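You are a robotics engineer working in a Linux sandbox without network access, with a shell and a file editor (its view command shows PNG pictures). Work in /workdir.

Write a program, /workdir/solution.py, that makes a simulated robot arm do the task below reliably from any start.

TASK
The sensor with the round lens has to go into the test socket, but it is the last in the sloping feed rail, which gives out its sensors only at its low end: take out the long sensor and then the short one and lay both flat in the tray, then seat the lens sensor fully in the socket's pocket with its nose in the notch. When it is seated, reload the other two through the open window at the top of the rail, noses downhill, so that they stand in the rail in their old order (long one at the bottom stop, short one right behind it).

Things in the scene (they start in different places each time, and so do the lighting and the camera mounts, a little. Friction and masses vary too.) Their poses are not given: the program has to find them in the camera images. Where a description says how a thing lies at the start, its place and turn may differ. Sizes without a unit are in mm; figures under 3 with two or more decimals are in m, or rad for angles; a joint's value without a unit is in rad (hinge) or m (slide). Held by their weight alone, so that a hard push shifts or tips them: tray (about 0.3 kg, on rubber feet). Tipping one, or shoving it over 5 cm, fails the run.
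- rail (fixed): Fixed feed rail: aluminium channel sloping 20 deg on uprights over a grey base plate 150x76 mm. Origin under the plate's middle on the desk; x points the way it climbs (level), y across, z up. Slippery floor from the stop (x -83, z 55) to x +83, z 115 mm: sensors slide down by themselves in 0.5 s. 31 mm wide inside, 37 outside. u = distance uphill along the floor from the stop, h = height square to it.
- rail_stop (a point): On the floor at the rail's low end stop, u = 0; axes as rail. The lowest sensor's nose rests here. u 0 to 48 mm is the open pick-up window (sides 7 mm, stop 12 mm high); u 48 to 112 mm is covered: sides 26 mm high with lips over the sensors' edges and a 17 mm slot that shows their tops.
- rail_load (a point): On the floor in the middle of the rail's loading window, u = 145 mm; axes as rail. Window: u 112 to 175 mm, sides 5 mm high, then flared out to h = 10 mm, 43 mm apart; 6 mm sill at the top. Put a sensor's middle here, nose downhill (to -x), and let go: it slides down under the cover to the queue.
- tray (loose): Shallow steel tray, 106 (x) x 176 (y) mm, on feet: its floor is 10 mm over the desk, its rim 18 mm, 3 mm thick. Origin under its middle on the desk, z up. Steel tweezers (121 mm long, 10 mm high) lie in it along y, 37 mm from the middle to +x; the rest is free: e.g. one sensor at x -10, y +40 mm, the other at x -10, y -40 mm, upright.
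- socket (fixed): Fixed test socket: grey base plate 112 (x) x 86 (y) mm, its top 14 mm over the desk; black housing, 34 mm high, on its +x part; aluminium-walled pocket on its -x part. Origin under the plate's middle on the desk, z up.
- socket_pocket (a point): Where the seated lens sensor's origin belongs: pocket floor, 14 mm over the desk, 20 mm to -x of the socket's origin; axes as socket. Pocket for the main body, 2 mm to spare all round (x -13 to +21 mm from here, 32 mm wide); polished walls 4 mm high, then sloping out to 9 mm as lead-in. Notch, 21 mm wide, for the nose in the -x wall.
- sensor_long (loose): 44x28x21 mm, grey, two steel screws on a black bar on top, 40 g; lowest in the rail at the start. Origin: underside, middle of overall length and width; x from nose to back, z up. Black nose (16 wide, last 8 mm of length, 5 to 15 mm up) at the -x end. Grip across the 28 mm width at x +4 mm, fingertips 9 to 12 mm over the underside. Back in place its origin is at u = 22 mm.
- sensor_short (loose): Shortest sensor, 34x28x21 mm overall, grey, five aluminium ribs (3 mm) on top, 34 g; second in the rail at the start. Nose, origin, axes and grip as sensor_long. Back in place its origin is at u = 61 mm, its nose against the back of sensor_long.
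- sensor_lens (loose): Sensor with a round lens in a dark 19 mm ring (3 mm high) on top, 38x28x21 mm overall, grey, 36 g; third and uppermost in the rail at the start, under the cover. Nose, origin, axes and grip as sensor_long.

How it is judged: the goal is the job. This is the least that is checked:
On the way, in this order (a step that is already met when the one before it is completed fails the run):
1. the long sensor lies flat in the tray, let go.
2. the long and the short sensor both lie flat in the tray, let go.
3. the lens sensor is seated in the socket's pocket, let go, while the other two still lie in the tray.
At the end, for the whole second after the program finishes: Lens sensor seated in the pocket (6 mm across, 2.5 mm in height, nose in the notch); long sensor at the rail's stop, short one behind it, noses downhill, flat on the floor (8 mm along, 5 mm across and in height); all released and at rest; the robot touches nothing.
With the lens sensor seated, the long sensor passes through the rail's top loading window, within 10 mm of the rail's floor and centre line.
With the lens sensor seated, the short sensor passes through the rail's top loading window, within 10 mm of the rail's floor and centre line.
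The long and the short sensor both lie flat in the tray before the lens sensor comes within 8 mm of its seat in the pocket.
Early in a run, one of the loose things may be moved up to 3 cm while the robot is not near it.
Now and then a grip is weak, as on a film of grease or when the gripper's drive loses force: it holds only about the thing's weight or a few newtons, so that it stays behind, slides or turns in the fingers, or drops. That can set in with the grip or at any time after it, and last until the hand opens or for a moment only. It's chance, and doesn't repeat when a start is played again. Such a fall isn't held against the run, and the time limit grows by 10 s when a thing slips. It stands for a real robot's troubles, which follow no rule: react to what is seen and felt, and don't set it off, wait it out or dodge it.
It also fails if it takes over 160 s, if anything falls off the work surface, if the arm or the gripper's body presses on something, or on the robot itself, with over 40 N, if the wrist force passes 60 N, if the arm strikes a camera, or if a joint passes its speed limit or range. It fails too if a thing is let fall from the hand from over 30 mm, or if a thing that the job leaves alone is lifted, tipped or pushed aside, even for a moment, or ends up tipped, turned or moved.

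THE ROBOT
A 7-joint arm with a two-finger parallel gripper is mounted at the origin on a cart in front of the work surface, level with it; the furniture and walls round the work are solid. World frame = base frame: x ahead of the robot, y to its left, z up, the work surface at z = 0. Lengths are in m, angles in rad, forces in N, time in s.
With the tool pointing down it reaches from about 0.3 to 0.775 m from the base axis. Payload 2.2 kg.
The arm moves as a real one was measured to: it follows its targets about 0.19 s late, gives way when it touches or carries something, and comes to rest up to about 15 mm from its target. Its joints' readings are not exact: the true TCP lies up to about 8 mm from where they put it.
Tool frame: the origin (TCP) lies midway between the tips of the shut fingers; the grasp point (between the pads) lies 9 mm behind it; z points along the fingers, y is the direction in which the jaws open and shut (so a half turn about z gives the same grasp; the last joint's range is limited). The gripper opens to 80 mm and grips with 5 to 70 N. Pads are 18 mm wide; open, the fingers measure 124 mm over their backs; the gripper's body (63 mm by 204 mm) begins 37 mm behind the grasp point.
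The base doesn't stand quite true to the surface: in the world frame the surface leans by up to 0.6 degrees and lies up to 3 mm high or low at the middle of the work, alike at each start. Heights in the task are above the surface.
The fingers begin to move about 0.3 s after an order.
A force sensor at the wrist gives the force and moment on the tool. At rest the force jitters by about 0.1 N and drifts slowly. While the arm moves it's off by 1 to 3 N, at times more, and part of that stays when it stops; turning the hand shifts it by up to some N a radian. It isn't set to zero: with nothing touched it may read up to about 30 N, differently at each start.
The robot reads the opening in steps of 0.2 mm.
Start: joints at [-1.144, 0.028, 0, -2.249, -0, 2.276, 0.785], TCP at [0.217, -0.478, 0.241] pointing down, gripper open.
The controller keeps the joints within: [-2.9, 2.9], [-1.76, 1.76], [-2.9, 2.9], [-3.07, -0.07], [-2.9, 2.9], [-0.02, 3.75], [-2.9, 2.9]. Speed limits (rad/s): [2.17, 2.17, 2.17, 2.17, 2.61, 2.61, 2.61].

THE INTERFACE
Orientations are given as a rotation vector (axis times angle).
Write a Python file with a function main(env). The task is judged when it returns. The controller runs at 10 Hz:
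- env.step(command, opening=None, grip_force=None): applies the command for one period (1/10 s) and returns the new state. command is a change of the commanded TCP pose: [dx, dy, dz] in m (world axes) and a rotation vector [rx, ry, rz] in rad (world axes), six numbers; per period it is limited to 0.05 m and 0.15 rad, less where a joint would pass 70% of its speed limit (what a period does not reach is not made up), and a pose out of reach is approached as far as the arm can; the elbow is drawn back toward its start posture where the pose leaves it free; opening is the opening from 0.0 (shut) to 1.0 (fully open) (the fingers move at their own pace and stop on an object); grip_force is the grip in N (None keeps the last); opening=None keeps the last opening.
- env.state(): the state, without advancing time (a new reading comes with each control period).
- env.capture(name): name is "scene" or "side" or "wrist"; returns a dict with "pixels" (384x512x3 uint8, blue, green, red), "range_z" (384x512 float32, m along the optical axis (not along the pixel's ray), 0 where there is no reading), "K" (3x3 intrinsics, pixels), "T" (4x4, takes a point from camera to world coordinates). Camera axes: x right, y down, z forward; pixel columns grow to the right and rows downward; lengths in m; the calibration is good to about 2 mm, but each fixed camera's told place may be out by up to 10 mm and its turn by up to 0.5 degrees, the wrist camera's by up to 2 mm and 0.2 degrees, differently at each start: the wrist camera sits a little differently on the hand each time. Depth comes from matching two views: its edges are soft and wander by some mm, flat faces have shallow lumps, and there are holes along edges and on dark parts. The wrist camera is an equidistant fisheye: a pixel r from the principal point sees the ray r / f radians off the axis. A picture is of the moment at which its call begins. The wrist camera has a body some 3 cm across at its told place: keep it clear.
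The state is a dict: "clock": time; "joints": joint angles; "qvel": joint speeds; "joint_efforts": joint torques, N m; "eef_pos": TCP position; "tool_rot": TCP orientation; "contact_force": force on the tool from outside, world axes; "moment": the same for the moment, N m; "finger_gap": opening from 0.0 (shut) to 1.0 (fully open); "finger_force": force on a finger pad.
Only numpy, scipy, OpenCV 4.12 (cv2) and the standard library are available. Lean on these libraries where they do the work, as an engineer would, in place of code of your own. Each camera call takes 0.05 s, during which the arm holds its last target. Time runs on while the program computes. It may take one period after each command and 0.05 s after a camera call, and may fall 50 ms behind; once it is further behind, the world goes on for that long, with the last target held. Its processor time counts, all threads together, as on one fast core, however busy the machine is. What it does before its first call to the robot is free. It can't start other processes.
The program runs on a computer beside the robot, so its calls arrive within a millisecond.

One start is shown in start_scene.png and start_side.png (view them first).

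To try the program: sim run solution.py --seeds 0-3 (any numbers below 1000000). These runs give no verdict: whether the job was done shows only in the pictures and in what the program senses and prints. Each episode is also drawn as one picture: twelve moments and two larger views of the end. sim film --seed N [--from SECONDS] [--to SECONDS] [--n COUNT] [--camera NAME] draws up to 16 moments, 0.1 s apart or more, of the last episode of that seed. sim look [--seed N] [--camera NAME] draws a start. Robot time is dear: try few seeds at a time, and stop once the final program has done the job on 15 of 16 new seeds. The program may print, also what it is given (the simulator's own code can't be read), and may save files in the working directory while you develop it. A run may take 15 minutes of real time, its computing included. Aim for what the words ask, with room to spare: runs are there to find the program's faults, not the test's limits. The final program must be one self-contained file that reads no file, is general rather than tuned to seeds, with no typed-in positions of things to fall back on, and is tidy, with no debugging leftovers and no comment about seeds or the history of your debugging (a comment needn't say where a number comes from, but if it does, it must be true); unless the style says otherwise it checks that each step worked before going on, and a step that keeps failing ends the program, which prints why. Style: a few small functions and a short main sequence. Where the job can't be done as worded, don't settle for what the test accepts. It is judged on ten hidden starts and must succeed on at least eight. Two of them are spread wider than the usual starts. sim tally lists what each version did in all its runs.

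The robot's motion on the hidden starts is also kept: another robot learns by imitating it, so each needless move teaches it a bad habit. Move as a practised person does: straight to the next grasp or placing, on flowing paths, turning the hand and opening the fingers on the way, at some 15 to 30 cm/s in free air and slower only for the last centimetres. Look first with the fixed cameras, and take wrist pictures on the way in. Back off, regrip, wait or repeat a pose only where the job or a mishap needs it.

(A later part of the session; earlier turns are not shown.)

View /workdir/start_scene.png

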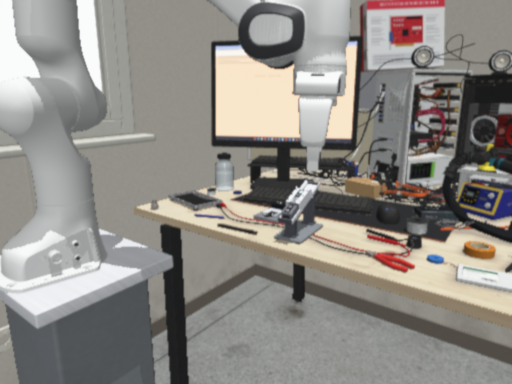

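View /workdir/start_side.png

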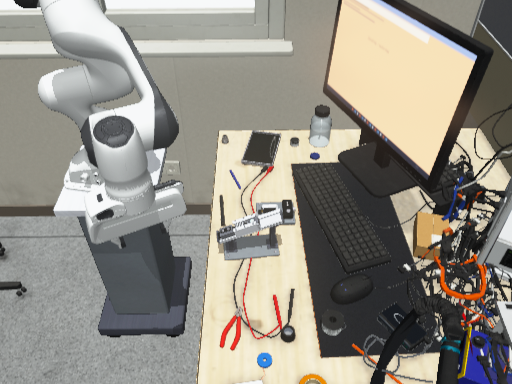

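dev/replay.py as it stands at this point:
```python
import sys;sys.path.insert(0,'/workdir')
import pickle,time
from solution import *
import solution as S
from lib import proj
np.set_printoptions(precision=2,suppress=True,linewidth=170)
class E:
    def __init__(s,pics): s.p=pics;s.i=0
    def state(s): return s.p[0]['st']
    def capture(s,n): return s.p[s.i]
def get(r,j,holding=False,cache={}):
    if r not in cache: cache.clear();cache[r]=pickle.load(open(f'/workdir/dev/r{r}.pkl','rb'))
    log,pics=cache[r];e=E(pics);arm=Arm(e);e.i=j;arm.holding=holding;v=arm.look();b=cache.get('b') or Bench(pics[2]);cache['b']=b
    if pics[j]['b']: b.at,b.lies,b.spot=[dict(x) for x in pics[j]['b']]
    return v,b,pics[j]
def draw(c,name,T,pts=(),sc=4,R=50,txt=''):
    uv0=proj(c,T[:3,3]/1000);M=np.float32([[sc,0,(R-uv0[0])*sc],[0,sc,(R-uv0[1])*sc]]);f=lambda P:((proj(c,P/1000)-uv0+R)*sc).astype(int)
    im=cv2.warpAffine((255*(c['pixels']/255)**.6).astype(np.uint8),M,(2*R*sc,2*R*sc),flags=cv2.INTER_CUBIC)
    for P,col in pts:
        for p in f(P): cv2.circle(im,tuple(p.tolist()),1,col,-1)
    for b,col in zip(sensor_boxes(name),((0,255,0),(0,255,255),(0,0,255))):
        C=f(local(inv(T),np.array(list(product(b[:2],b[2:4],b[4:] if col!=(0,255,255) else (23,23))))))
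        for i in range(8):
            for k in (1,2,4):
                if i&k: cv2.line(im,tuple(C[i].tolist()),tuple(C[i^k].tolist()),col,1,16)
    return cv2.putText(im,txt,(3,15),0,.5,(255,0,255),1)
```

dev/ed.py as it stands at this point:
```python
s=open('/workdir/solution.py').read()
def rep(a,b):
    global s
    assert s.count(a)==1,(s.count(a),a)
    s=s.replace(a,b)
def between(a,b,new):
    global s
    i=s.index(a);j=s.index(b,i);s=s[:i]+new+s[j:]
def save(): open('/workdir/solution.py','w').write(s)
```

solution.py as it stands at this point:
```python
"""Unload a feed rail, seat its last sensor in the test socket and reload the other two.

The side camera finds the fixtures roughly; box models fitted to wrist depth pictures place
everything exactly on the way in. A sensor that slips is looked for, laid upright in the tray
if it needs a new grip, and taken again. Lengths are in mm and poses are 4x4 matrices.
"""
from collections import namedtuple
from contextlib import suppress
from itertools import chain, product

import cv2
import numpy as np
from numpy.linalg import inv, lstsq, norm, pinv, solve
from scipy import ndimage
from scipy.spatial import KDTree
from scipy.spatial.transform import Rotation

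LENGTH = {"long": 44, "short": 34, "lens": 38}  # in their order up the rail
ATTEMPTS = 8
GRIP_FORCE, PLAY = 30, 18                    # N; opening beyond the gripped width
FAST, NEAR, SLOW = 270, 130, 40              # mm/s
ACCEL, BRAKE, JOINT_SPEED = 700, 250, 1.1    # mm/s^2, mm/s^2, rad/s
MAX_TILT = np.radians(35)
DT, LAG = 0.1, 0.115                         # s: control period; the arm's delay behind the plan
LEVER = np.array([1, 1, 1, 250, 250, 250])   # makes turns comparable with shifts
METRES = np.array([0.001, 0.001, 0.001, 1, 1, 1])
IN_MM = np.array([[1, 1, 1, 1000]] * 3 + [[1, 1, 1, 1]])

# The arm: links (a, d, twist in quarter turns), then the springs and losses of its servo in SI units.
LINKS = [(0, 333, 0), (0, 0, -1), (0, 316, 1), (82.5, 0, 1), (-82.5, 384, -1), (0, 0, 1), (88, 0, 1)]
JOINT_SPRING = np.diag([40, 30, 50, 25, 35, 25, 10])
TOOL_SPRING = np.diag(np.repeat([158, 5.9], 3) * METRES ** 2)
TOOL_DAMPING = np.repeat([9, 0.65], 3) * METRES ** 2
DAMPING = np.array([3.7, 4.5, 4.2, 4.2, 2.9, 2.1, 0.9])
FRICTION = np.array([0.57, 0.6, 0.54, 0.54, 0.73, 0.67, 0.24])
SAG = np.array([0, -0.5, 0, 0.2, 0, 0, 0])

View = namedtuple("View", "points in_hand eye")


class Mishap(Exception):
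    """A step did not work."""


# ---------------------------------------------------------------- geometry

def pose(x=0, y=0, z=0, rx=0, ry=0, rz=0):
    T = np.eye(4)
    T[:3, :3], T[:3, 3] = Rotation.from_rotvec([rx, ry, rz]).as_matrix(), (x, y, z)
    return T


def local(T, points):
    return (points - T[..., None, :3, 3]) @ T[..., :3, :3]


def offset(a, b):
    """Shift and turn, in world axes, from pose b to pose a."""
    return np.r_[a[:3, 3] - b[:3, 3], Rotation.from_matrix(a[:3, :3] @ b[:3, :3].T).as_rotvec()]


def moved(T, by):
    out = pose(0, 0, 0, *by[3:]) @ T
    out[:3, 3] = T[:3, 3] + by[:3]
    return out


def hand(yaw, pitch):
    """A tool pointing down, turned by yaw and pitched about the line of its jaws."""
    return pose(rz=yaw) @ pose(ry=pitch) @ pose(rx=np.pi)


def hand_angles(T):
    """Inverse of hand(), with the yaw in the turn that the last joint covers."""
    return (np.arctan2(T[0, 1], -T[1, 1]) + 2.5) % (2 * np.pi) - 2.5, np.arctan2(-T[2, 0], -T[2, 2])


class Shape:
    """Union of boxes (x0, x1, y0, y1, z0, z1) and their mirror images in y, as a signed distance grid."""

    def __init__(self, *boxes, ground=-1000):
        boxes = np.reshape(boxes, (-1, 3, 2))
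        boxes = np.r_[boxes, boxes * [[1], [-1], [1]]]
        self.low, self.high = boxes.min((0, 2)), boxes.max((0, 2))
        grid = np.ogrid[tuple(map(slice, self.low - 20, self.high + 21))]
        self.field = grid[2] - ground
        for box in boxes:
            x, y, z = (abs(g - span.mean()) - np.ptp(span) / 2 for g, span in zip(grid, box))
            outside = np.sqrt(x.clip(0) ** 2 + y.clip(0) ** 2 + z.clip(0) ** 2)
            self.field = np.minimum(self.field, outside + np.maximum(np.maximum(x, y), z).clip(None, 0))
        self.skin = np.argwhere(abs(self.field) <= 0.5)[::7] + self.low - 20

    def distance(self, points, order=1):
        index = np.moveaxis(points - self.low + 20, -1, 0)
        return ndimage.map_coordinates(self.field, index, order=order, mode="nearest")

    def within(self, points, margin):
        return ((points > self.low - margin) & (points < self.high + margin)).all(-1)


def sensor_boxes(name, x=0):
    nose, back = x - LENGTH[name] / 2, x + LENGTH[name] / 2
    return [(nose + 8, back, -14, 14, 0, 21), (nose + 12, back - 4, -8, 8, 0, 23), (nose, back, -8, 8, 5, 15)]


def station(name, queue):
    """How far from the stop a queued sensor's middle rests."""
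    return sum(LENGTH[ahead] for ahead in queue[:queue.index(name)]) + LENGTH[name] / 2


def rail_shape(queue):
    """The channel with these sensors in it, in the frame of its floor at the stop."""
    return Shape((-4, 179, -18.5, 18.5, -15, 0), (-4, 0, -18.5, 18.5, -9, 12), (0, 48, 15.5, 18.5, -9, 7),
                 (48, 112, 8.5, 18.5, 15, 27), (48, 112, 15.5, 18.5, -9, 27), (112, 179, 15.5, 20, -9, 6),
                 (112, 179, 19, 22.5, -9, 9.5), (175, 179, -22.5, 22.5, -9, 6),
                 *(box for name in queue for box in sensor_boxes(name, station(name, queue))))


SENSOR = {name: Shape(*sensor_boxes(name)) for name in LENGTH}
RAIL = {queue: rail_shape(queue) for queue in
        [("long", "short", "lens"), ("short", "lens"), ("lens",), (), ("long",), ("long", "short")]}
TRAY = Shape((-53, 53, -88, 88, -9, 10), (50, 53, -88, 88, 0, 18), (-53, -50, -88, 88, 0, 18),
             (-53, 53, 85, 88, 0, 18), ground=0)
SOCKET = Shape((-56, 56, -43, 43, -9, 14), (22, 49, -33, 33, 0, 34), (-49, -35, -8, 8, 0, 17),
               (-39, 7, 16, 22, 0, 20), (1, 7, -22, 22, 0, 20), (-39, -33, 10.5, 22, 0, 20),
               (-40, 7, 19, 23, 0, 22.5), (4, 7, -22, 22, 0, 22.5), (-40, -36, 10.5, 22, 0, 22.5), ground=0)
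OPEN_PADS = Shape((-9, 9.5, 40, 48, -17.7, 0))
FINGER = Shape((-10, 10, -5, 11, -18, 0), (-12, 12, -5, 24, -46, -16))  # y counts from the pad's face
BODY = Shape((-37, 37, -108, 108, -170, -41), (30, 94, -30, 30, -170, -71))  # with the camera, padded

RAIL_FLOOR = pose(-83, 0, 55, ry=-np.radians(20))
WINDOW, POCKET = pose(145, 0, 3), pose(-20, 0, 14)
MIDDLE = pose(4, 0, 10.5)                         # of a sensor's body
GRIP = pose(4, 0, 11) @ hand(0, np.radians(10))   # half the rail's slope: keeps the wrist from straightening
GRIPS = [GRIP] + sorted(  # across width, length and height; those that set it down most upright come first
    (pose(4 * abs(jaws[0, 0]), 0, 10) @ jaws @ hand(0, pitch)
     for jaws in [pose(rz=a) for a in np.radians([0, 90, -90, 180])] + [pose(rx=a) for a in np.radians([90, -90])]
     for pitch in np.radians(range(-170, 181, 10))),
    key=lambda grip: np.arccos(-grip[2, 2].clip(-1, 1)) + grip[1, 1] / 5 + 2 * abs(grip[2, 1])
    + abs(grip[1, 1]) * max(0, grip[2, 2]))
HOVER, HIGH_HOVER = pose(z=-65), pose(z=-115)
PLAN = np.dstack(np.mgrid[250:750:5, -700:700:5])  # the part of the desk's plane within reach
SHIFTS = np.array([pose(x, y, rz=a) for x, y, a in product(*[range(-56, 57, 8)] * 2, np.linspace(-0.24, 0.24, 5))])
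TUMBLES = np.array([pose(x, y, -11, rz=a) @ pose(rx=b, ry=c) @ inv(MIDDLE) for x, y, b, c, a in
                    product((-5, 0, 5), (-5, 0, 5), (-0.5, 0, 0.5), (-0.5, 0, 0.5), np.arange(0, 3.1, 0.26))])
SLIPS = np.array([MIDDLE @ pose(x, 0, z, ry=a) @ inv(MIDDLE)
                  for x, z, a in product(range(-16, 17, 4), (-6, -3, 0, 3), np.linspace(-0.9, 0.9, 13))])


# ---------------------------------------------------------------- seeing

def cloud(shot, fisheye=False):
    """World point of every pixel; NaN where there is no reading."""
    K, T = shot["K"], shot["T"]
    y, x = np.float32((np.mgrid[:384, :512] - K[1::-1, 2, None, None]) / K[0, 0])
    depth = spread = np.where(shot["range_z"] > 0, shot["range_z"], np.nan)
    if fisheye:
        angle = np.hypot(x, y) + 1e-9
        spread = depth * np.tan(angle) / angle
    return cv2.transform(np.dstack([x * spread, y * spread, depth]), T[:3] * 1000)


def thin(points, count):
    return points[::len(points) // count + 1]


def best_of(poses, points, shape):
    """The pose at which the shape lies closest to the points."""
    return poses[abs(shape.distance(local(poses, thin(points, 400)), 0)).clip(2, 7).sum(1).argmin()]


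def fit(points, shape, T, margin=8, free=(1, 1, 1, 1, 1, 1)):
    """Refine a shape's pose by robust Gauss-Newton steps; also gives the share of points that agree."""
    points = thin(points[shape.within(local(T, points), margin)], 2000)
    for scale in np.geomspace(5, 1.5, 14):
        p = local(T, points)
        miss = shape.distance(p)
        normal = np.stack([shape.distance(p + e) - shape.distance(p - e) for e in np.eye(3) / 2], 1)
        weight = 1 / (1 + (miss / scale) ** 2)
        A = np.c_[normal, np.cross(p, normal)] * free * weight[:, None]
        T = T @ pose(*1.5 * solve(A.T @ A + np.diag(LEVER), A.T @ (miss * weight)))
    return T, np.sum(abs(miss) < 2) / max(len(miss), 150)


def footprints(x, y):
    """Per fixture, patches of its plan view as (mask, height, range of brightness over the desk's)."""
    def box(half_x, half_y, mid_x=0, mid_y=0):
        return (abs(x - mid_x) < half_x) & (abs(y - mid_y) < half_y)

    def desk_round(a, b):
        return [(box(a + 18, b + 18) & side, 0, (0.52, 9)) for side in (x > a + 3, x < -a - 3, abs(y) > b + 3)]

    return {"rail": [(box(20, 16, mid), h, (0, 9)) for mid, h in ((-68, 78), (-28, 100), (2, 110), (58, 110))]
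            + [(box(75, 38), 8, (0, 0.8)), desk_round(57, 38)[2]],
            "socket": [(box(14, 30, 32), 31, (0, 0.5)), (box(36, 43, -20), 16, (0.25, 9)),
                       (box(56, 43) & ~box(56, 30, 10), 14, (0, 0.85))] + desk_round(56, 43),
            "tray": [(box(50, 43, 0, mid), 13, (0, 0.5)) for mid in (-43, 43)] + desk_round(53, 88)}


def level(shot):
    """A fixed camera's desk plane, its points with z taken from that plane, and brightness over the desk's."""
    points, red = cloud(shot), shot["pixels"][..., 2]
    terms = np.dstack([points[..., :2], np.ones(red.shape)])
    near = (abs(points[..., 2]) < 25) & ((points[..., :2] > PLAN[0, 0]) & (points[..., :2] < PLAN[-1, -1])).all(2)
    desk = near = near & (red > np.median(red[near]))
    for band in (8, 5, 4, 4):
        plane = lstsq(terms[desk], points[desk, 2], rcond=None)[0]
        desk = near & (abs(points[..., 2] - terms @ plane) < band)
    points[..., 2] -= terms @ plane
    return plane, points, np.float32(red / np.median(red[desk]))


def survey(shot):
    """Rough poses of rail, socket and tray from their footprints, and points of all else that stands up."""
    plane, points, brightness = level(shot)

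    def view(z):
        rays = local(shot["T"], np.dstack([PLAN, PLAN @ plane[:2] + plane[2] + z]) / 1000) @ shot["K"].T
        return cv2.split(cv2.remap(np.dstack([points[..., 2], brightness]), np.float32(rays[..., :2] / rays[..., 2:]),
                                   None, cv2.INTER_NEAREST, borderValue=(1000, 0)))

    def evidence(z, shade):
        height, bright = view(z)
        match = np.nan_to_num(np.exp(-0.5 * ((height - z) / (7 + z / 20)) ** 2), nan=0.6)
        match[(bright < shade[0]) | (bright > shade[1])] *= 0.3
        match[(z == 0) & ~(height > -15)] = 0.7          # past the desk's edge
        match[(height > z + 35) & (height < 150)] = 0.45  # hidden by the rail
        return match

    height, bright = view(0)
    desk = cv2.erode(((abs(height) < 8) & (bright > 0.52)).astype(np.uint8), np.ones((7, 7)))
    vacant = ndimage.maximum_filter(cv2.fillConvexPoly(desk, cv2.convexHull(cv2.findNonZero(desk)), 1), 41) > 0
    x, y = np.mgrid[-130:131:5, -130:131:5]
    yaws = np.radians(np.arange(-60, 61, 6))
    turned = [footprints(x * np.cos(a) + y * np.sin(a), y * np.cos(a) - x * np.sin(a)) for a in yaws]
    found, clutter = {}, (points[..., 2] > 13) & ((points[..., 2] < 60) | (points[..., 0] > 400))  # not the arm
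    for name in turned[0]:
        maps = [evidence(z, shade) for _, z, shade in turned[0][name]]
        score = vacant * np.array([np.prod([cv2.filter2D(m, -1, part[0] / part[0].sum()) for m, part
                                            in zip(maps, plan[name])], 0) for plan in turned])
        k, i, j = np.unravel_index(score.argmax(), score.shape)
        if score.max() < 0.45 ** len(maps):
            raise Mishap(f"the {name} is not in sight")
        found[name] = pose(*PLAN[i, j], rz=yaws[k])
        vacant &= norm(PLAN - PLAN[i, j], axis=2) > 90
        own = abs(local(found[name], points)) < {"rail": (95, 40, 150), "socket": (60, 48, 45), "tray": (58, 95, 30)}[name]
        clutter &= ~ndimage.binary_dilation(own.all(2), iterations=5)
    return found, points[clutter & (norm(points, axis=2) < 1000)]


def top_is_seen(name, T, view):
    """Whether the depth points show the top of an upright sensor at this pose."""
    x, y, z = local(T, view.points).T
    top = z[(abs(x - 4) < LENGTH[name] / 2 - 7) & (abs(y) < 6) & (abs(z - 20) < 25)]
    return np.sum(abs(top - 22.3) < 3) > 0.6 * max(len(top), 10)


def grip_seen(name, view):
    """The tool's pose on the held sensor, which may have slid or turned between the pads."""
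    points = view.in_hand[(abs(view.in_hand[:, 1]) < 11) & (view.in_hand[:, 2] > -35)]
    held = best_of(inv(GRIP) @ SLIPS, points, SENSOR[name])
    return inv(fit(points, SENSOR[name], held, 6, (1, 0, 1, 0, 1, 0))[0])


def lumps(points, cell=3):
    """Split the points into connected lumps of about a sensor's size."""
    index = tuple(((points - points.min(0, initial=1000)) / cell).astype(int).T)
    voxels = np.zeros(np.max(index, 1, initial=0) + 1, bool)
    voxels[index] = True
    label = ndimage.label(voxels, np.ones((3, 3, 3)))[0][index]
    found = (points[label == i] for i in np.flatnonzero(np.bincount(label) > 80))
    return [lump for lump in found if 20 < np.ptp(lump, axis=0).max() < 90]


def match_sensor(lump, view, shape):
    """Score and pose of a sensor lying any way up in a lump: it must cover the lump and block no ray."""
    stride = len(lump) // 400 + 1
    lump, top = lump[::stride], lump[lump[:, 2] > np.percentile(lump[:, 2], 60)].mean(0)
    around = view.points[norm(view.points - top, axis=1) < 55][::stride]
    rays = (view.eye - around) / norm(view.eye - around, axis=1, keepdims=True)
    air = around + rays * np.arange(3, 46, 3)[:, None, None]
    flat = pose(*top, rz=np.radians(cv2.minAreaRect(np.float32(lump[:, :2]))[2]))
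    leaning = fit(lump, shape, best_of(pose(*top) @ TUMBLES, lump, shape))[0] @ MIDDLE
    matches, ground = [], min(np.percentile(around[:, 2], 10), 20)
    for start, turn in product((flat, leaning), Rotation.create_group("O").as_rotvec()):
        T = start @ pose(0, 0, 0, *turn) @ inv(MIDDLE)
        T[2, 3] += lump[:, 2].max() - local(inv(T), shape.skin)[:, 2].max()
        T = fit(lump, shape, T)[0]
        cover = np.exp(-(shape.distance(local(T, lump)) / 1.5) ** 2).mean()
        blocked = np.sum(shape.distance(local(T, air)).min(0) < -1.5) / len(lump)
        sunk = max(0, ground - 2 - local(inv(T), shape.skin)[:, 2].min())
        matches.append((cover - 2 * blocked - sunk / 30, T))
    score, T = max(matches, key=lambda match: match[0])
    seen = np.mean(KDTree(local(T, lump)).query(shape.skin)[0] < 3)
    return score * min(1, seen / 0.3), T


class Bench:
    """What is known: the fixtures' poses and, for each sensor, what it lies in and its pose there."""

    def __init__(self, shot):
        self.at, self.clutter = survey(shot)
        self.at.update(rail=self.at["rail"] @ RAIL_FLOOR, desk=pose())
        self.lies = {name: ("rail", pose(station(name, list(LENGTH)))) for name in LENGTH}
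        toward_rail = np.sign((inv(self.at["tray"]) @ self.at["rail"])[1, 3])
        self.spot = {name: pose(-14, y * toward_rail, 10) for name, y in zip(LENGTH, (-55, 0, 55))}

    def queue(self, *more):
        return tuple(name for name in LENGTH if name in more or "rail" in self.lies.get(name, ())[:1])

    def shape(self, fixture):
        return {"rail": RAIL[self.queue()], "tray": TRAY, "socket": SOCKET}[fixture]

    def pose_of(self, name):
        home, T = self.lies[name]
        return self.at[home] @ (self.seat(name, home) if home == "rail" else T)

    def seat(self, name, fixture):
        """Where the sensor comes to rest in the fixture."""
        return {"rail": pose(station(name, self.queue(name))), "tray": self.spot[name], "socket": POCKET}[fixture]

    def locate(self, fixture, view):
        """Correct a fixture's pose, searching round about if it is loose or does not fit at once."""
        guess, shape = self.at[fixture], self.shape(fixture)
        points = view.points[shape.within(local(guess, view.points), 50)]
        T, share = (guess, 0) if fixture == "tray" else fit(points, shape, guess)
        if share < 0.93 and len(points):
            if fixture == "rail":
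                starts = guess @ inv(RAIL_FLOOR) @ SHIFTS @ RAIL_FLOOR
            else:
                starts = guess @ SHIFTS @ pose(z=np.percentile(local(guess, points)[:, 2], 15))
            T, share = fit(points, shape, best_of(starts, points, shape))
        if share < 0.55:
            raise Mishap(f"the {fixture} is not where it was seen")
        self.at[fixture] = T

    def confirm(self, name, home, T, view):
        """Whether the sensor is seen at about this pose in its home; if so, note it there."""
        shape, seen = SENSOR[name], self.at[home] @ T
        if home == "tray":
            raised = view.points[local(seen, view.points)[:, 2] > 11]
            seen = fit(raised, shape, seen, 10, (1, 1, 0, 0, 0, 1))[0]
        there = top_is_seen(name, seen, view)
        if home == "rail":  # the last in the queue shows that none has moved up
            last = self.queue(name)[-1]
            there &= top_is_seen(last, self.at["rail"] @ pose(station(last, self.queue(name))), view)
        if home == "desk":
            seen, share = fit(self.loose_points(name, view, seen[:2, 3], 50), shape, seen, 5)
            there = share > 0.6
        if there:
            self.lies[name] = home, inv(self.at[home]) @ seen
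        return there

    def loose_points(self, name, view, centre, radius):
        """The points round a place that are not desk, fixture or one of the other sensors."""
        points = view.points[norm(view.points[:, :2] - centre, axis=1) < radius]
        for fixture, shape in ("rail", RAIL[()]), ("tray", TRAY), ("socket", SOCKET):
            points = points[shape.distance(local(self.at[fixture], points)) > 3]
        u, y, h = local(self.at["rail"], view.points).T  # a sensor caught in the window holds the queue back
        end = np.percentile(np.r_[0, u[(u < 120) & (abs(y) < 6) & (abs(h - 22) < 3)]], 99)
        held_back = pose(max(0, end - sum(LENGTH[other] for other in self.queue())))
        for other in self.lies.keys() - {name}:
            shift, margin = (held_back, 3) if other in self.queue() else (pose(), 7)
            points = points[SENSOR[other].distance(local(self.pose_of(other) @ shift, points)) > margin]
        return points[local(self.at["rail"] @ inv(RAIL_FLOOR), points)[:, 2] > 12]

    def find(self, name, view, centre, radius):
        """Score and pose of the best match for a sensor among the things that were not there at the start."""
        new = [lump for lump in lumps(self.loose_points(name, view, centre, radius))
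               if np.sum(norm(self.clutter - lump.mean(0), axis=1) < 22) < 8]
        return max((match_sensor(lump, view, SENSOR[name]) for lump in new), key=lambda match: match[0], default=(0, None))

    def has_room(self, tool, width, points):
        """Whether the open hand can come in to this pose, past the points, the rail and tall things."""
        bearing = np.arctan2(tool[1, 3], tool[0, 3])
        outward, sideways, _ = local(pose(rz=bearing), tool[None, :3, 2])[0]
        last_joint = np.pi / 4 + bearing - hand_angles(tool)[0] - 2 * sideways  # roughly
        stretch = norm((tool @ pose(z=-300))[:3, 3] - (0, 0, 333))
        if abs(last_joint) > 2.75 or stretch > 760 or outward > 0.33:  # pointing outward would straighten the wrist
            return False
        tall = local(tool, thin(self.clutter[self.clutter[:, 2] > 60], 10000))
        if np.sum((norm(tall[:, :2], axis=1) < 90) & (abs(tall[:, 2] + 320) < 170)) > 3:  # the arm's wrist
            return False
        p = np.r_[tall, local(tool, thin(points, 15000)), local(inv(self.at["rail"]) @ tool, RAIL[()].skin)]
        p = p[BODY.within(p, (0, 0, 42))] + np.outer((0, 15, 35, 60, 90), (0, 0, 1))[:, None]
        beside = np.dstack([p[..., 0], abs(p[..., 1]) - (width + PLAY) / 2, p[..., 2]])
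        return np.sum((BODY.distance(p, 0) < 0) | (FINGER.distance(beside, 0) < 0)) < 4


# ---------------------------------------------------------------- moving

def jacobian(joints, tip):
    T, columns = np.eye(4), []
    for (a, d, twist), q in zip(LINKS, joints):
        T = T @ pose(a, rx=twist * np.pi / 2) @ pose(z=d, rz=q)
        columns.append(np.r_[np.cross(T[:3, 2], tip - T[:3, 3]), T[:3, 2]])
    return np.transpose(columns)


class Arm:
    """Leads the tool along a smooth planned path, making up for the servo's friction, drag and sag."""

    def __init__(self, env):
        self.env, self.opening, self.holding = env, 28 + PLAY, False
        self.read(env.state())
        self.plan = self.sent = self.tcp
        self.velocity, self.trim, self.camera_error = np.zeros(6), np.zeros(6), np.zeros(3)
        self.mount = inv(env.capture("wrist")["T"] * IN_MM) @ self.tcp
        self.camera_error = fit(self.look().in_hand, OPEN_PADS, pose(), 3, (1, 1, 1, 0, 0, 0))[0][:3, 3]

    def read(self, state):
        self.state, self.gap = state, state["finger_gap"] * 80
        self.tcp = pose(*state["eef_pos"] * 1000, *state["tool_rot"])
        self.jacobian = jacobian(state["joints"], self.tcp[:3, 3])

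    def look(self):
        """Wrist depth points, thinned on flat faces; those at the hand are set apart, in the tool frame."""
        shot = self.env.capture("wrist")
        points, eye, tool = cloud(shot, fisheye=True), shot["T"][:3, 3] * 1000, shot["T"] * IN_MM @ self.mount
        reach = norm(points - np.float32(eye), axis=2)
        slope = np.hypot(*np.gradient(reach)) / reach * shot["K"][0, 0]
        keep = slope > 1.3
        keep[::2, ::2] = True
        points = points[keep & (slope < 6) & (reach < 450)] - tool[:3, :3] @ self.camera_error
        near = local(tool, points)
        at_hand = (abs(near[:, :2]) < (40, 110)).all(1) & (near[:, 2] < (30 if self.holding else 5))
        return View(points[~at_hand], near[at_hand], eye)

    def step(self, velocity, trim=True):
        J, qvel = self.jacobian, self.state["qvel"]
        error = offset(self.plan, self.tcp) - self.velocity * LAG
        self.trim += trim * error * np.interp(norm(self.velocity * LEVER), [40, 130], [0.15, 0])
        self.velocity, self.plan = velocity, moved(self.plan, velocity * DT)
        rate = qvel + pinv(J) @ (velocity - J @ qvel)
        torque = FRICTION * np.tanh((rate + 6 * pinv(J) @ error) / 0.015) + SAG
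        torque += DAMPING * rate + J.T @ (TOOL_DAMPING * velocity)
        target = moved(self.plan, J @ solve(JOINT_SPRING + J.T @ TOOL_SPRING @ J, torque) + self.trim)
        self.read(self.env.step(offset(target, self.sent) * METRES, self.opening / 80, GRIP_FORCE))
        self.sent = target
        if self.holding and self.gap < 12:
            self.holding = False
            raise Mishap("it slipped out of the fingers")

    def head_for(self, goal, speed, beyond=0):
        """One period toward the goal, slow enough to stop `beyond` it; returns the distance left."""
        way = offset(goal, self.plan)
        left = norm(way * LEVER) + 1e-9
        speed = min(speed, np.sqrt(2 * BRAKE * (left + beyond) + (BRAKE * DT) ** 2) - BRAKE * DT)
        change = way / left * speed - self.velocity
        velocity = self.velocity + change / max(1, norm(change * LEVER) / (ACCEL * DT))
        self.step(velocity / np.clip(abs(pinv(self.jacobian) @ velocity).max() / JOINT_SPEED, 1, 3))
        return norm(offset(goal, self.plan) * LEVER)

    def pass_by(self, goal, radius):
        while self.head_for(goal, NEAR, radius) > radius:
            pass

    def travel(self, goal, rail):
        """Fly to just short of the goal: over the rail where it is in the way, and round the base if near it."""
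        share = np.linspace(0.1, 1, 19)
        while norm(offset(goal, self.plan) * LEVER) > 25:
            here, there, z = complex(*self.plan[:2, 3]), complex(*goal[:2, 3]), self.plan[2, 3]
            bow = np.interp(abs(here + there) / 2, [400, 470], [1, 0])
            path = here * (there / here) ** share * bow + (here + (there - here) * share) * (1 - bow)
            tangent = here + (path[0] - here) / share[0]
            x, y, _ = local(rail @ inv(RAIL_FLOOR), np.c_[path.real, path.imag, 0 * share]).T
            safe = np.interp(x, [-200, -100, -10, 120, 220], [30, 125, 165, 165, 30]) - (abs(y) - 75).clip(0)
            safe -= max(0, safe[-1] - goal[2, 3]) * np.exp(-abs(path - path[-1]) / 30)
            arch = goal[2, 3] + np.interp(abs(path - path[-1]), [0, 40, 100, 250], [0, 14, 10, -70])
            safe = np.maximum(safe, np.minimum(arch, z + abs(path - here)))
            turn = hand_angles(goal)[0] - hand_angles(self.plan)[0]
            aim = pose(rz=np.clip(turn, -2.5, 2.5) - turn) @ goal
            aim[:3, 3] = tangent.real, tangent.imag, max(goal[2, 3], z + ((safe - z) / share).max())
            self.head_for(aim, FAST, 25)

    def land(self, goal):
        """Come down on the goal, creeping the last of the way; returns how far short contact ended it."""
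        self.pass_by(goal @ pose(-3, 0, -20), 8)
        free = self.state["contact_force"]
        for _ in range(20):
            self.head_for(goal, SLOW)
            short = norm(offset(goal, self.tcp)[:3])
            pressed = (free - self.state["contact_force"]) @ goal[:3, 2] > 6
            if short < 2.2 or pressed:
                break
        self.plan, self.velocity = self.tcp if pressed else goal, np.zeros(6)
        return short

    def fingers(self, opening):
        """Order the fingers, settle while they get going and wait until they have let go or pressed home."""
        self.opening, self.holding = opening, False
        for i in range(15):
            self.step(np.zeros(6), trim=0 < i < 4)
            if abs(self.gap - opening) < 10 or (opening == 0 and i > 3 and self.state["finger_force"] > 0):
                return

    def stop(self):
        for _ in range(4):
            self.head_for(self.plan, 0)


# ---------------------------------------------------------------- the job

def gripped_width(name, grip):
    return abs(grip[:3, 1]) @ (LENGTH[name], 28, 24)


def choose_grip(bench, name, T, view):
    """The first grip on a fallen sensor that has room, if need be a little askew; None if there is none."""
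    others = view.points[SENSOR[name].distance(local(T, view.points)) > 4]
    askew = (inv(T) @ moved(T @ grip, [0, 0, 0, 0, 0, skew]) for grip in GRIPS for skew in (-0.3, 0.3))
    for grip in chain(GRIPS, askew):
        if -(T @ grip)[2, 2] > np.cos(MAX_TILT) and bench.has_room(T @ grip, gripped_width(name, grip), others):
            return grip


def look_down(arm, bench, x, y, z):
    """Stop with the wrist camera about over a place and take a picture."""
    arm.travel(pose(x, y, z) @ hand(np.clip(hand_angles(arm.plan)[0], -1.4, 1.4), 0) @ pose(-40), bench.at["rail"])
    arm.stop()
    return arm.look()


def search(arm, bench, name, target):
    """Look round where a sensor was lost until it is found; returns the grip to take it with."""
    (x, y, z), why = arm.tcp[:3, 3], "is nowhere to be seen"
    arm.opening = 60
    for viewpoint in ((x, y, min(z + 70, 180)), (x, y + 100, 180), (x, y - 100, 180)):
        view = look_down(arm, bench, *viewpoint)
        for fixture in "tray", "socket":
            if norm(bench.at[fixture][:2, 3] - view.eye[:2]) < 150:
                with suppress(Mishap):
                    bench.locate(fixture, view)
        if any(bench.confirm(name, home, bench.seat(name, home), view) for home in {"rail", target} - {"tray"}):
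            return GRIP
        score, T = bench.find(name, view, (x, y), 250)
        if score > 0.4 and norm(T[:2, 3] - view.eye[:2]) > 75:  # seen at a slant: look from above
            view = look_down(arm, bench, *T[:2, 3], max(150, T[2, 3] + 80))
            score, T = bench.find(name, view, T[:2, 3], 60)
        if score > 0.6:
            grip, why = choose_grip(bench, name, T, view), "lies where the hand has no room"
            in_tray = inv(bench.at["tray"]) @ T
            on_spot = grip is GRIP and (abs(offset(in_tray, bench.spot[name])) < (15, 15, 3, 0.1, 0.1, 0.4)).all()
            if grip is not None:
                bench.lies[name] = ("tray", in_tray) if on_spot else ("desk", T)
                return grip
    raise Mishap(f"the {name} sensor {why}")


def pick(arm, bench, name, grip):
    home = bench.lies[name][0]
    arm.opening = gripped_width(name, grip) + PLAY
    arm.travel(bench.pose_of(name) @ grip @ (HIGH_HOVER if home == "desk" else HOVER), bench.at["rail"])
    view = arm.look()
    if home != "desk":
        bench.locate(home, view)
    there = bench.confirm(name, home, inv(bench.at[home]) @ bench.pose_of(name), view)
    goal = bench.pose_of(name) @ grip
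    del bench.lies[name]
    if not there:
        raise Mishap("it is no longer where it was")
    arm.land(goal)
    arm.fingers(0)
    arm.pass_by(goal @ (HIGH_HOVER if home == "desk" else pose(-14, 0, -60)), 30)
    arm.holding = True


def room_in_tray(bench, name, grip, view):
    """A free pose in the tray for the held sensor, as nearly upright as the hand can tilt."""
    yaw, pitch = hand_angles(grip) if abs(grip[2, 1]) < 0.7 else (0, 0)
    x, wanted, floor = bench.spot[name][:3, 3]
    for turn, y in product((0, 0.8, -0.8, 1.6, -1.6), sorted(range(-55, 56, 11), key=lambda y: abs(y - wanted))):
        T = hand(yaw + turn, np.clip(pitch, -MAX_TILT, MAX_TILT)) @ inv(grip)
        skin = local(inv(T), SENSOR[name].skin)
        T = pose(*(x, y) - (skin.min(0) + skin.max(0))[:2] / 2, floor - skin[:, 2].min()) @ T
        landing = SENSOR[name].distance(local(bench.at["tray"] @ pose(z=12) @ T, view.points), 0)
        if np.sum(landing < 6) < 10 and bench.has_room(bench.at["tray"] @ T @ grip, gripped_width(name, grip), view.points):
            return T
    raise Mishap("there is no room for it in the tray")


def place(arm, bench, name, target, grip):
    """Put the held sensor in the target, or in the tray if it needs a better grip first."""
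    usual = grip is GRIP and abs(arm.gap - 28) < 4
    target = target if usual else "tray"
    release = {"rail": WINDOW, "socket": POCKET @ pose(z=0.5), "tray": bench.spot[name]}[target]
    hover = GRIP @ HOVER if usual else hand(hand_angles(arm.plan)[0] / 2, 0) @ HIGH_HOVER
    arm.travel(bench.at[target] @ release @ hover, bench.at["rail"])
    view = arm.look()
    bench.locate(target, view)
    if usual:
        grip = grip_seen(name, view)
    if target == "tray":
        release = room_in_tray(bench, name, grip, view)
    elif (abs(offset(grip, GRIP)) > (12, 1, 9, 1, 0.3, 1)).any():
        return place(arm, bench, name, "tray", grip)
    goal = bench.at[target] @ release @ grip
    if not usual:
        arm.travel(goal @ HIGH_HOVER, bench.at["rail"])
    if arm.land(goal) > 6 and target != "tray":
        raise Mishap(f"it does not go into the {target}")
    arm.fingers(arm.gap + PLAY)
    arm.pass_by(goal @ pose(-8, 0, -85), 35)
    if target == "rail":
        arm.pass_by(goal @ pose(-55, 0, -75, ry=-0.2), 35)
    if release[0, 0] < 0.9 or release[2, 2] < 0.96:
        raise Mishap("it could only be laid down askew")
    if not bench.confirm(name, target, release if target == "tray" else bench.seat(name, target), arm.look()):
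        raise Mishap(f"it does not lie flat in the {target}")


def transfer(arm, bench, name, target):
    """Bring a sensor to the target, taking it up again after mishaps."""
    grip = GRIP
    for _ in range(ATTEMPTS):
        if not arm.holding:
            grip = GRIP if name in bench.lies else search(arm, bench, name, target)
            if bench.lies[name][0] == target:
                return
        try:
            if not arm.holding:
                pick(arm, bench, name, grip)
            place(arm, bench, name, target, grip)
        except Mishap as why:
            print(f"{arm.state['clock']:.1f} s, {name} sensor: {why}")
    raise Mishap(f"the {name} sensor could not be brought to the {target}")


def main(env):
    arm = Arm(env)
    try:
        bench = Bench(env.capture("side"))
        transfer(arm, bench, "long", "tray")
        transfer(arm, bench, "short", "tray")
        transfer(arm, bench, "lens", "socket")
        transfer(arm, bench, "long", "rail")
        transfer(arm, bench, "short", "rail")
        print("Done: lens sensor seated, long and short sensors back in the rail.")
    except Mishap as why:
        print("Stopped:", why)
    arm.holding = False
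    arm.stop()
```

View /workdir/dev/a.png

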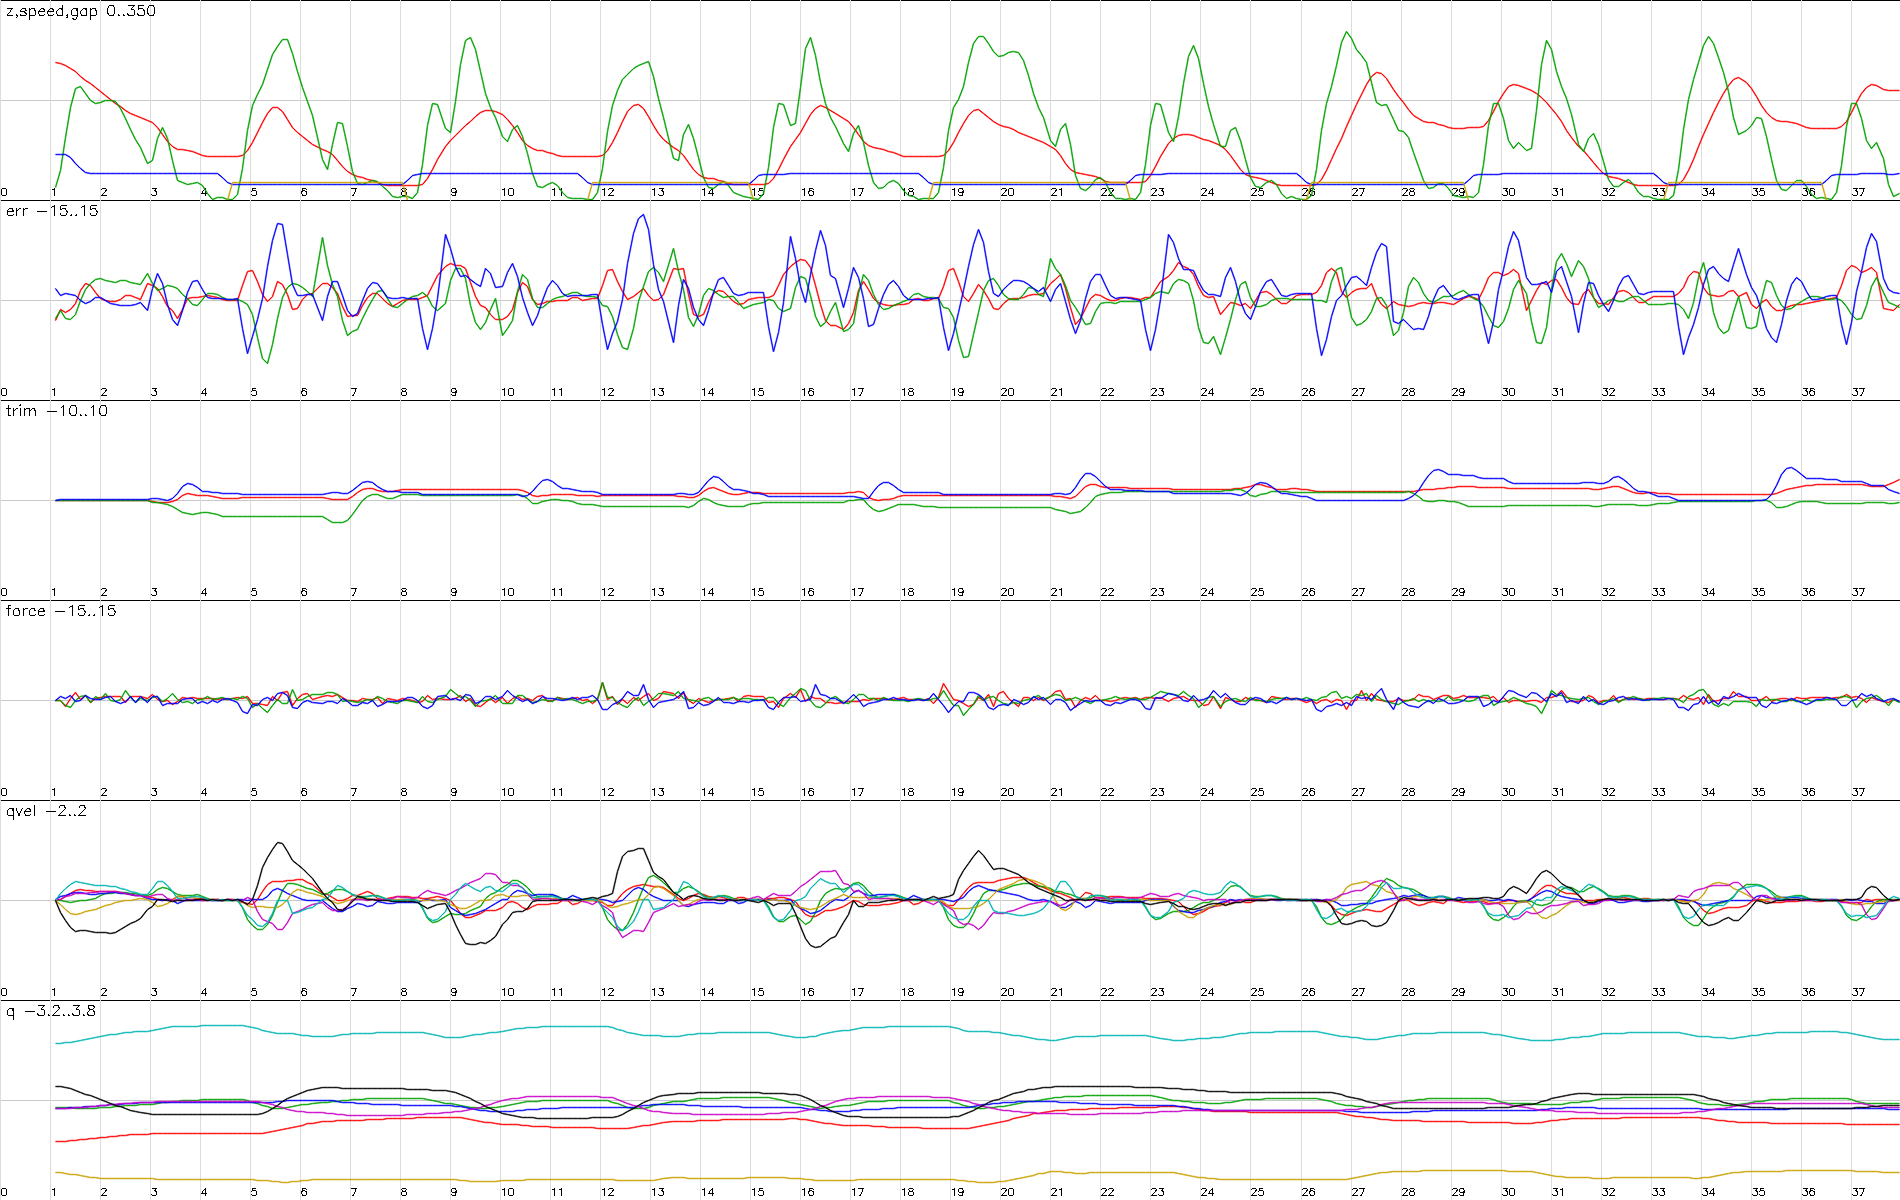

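```bash
cd /workdir; cat > dev/t7.py <<'E'
from replay import *
for r in (31,32,35):
    v,b,c=get(r,4,True);b.locate('tray',v);x,y,z=local(b.at['tray'],v.points).T
    print(np.median(z[(abs(x+15)<25)&(abs(y)<70)]),np.median(z[(abs(abs(x)-70)<10)&(abs(y)<70)&(abs(z)<3)]))
E
python3 dev/t7.py; cd dev; python3 - <<'E'
from ed import *
between("GRIPS = [GRIP]","HOVER, HIGH",'')
between("PLAN = ","\n\n# ---------------------------------------------------------------- seeing",'''PLAN = np.dstack(np.mgrid[250:750:5, -700:700:5])  # the part of the desk's plane within reach

# Other grips, for a fallen sensor: across its width, length or height, from any side.
JAWS = [pose(4), pose(4, rz=np.pi), pose(rz=np.pi / 2), pose(rz=-np.pi / 2),
        pose(4, rx=np.pi / 2), pose(4, rx=-np.pi / 2)]
GRIPS = [GRIP] + sorted((pose(z=10) @ jaws @ hand(0, pitch) for jaws in JAWS
                         for pitch in np.radians(range(-170, 181, 10))), key=awkwardness)

# Starting poses for fits: of a fixture round its guess, of a fallen sensor, of a sensor in the fingers.
SHIFTS = np.array([pose(x, y, rz=a) for x, y, a in product(*[range(-56, 57, 8)] * 2, np.linspace(-0.24, 0.24, 5))])
TUMBLES = np.array([pose(x, y, -11, rz=a) @ pose(rx=b, ry=c) @ inv(MIDDLE) for x, y, b, c, a in
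                    product((-5, 0, 5), (-5, 0, 5), (-0.5, 0, 0.5), (-0.5, 0, 0.5), np.arange(0, 3.1, 0.26))])
SLIPS = np.array([MIDDLE @ pose(x, 0, z, ry=a) @ inv(MIDDLE)
                  for x, z, a in product(range(-16, 17, 4), (-6, -3, 0, 3), np.linspace(-0.9, 0.9, 13))])
''')
rep("SENSOR = {name",'''def awkwardness(grip):
    """Ranks grips by how far from upright they set a sensor down; rolling it over beats tipping it."""
    tilt, upside_down = np.arccos(-grip[2, 2].clip(-1, 1)), max(0, grip[2, 2])
    return tilt + grip[1, 1] / 5 + 2 * abs(grip[2, 1]) + abs(grip[1, 1]) * upside_down


SENSOR = {name''')
rep("(-53, 53, -88, 88, -9, 10)","(-53, 53, -88, 88, -9, 11)")
between("def survey","def top_is_seen",'''def from_above(shot, plane, image, z):
    """The image's two channels as seen toward each cell of the plan, taken at height z."""
    rays = local(shot["T"], np.dstack([PLAN, PLAN @ plane[:2] + plane[2] + z]) / 1000) @ shot["K"].T
    pixels = np.float32(rays[..., :2] / rays[..., 2:])
    return cv2.split(cv2.remap(image, pixels, None, cv2.INTER_NEAREST, borderValue=(1000, 0)))


def evidence(height, bright, z, shade):
    """How well each cell agrees with a face of this height and range of brightness."""
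    match = np.nan_to_num(np.exp(-0.5 * ((height - z) / (7 + z / 20)) ** 2), nan=0.6)
    match[(bright < shade[0]) | (bright > shade[1])] *= 0.3
    match[(z == 0) & ~(height > -15)] = 0.7           # past the desk's edge
    match[(height > z + 35) & (height < 150)] = 0.45  # hidden by the rail
    return match


def survey(shot):
    """Rough poses of rail, socket and tray from their footprints, and points of all else that stands up."""
    plane, points, brightness = level(shot)
    view = partial(from_above, shot, plane, np.dstack([points[..., 2], brightness]))
    height, bright = view(0)
    desk = cv2.erode(((abs(height) < 8) & (bright > 0.52)).astype(np.uint8), np.ones((7, 7)))
    vacant = ndimage.maximum_filter(cv2.fillConvexPoly(desk, cv2.convexHull(cv2.findNonZero(desk)), 1), 41) > 0
    x, y = np.mgrid[-130:131:5, -130:131:5]
    yaws = np.radians(np.arange(-60, 61, 6))
    turned = [footprints(x * np.cos(a) + y * np.sin(a), y * np.cos(a) - x * np.sin(a)) for a in yaws]
    found, clutter = {}, (points[..., 2] > 13) & ((points[..., 2] < 60) | (points[..., 0] > 400))  # not the arm
    for name in turned[0]:
        maps = [evidence(*view(z), z, shade) for _, z, shade in turned[0][name]]
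        score = vacant * np.array([np.prod([cv2.filter2D(m, -1, part[0] / part[0].sum()) for m, part
                                            in zip(maps, plan[name])], 0) for plan in turned])
        if score.max() < 0.45 ** len(maps):
            raise Mishap(f"the {name} is not in sight")
        k, i, j = np.unravel_index(score.argmax(), score.shape)
        found[name] = pose(*PLAN[i, j], rz=yaws[k])
        vacant &= norm(PLAN - PLAN[i, j], axis=2) > 90
        clutter &= ~ndimage.binary_dilation((abs(local(found[name], points)) < EXTENT[name]).all(2), iterations=5)
    return found, points[clutter & (norm(points, axis=2) < 1000)]


''')
rep("OPEN_PADS = ",'EXTENT = {"rail": (95, 40, 150), "socket": (60, 48, 45), "tray": (58, 95, 30)}  # from the origin, padded\nOPEN_PADS = ')
rep('''        return max((match_sensor(lump, view, SENSOR[name]) for lump in new), key=lambda match: match[0], default=(0, None))''','''        matches = [match_sensor(lump, view, SENSOR[name]) for lump in new]
        return max(matches, key=lambda match: match[0], default=(0, None))''')
rep('''    x, wanted, floor = bench.spot[name][:3, 3]
''','''    (x, wanted, floor), tray = bench.spot[name][:3, 3], bench.at["tray"]
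''')
rep('local(bench.at["tray"] @ pose(z=12)','local(tray @ pose(z=12)')
rep('has_room(bench.at["tray"] @ T','has_room(tray @ T')
rep('''    def queue(self, *more):
        return tuple(name for name in LENGTH if name in more or "rail" in self.lies.get(name, ())[:1])

    def shape(self, fixture):
        return {"rail": RAIL[self.queue()], "tray": TRAY, "socket": SOCKET}[fixture]
''','''    def home(self, name):
        """What the sensor lies in; None while it is held or lost."""
        return self.lies[name][0] if name in self.lies else None

    def queue(self, *more):
        """The sensors in the rail, and any more named, from the stop up."""
        return tuple(name for name in LENGTH if name in more or self.home(name) == "rail")
''')
rep("self.at[fixture], self.shape(fixture)",'self.at[fixture], {"rail": RAIL[self.queue()], "tray": TRAY, "socket": SOCKET}[fixture]')
rep('''    home = bench.lies[name][0]
''','''    """Fly to the sensor, check on the way in that it is there, grip it and lift it clear."""
    home = bench.home(name)
''')
rep("if bench.lies[name][0] == target:","if bench.home(name) == target:")
rep('''    raise Mishap(f"the {name} sensor could not''','''    if bench.home(name) != target:
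        raise Mishap(f"the {name} sensor could not''')
rep('''def local(T, points):
''','''def local(T, points):
    """The points in the frame of a pose, or of each of a stack of poses."""
''')
rep('''    def step(self, velocity, trim=True):
''','''    def step(self, velocity, trim=True):
        """Advance the plan by one period; raises if a held sensor has gone."""
''')
rep('''    if target == "rail":
        arm.pass_by''','''    if target == "rail":  # leave downhill, so that the camera sees the stop
        arm.pass_by''')
rep("    if release[0, 0] < 0.9","    if release[0, 0] < 0.9") 
rep("shows that none has moved up","shows that none is missing")
save()
E
cd ..; awk 'length>120' solution.py; wc -l solution.py; sim run solution.py --seeds 2000-2007
```

```text
10.023877410806639 -0.809226129474137
10.01930757435939 -0.8630674464987166
10.057077059288645 -1.0037804078979264
660 solution.py
seed 2000: stopped at 0.15 s: the program stopped with an error, or used up its computing time (0.15 s)
  peaks (forces smoothed over 0.04 s; joint_speed as a share of its limit): {'wrist_N': 0.05, 'joint_speed': 0.0}
  printed:
    Traceback (most recent call last):
      File "/workdir/solution.py", line 650, in main
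        bench = Bench(env.capture("side"))
      File "/workdir/solution.py", line 314, in __init__
        self.at, self.clutter = survey(shot)
                                ~~~~~~^^^^^^
      File "/workdir/solution.py", line 242, in survey
        view = partial(from_above, shot, plane, np.dstack([points[..., 2], brightness]))
               ^^^^^^^
    NameError: name 'partial' is not defined
seed 2001: stopped at 0.15 s: the program stopped with an error, or used up its computing time (0.15 s)
  peaks (forces smoothed over 0.04 s; joint_speed as a share of its limit): {'wrist_N': 0.05, 'joint_speed': 0.0}
  printed:
    Traceback (most recent call last):
      File "/workdir/solution.py", line 650, in main
        bench = Bench(env.capture("side"))
      File "/workdir/solution.py", line 314, in __init__
        self.at, self.clutter = survey(shot)
                                ~~~~~~^^^^^^
      File "/workdir/solution.py", line 242, in survey
        view = partial(from_above, shot, plane, np.dstack([points[..., 2], brightness]))
               ^^^^^^^
    NameError: name 'partial' is not defined
seed 2002: stopped at 0.15 s: the program stopped with an error, or used up its computing time (0.15 s)
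  peaks (forces smoothed over 0.04 s; joint_speed as a share of its limit): {'wrist_N': 0.05, 'joint_speed': 0.0}
  printed:
    Traceback (most recent call last):
      File "/workdir/solution.py", line 650, in main
        bench = Bench(env.capture("side"))
      File "/workdir/solution.py", line 314, in __init__
        self.at, self.clutter = survey(shot)
                                ~~~~~~^^^^^^
      File "/workdir/solution.py", line 242, in survey
        view = partial(from_above, shot, plane, np.dstack([points[..., 2], brightness]))
               ^^^^^^^
    NameError: name 'partial' is not defined
seed 2003: stopped at 0.15 s: the program stopped with an error, or used up its computing time (0.15 s)
  peaks (forces smoothed over 0.04 s; joint_speed as a share of its limit): {'wrist_N': 0.05, 'joint_speed': 0.0}
  printed:
    Traceback (most recent call last):
      File "/workdir/solution.py", line 650, in main
        bench = Bench(env.capture("side"))
      File "/workdir/solution.py", line 314, in __init__
        self.at, self.clutter = survey(shot)
                                ~~~~~~^^^^^^
      File "/workdir/solution.py", line 242, in survey
        view = partial(from_above, shot, plane, np.dstack([points[..., 2], brightness]))
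               ^^^^^^^
    NameError: name 'partial' is not defined
seed 2004: stopped at 0.15 s: the program stopped with an error, or used up its computing time (0.15 s)
  peaks (forces smoothed over 0.04 s; joint_speed as a share of its limit): {'wrist_N': 0.05, 'joint_speed': 0.0}
  printed:
    Traceback (most recent call last):
      File "/workdir/solution.py", line 650, in main
        bench = Bench(env.capture("side"))
      File "/workdir/solution.py", line 314, in __init__
        self.at, self.clutter = survey(shot)
                                ~~~~~~^^^^^^
      File "/workdir/solution.py", line 242, in survey
        view = partial(from_above, shot, plane, np.dstack([points[..., 2], brightness]))
               ^^^^^^^
    NameError: name 'partial' is not defined
seed 2005: stopped at 0.15 s: the program stopped with an error, or used up its computing time (0.15 s)
  peaks (forces smoothed over 0.04 s; joint_speed as a share of its limit): {'wrist_N': 0.05, 'joint_speed': 0.0}
  printed:
    Traceback (most recent call last):
      File "/workdir/solution.py", line 650, in main
        bench = Bench(env.capture("side"))
      File "/workdir/solution.py", line 314, in __init__
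        self.at, self.clutter = survey(shot)
                                ~~~~~~^^^^^^
      File "/workdir/solution.py", line 242, in survey
        view = partial(from_above, shot, plane, np.dstack([points[..., 2], brightness]))
               ^^^^^^^
    NameError: name 'partial' is not defined
seed 2006: stopped at 0.15 s: the program stopped with an error, or used up its computing time (0.15 s)
  peaks (forces smoothed over 0.04 s; joint_speed as a share of its limit): {'wrist_N': 0.05, 'joint_speed': 0.0}
  printed:
    Traceback (most recent call last):
      File "/workdir/solution.py", line 650, in main
        bench = Bench(env.capture("side"))
      File "/workdir/solution.py", line 314, in __init__
        self.at, self.clutter = survey(shot)
                                ~~~~~~^^^^^^
      File "/workdir/solution.py", line 242, in survey
        view = partial(from_above, shot, plane, np.dstack([points[..., 2], brightness]))
               ^^^^^^^
    NameError: name 'partial' is not defined
seed 2007: stopped at 0.15 s: the program stopped with an error, or used up its computing time (0.15 s)
  peaks (forces smoothed over 0.04 s; joint_speed as a share of its limit): {'wrist_N': 0.05, 'joint_speed': 0.0}
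  printed:
    Traceback (most recent call last):
      File "/workdir/solution.py", line 650, in main
        bench = Bench(env.capture("side"))
      File "/workdir/solution.py", line 314, in __init__
        self.at, self.clutter = survey(shot)
                                ~~~~~~^^^^^^
      File "/workdir/solution.py", line 242, in survey
        view = partial(from_above, shot, plane, np.dstack([points[..., 2], brightness]))
               ^^^^^^^
    NameError: name 'partial' is not defined
8 run
```

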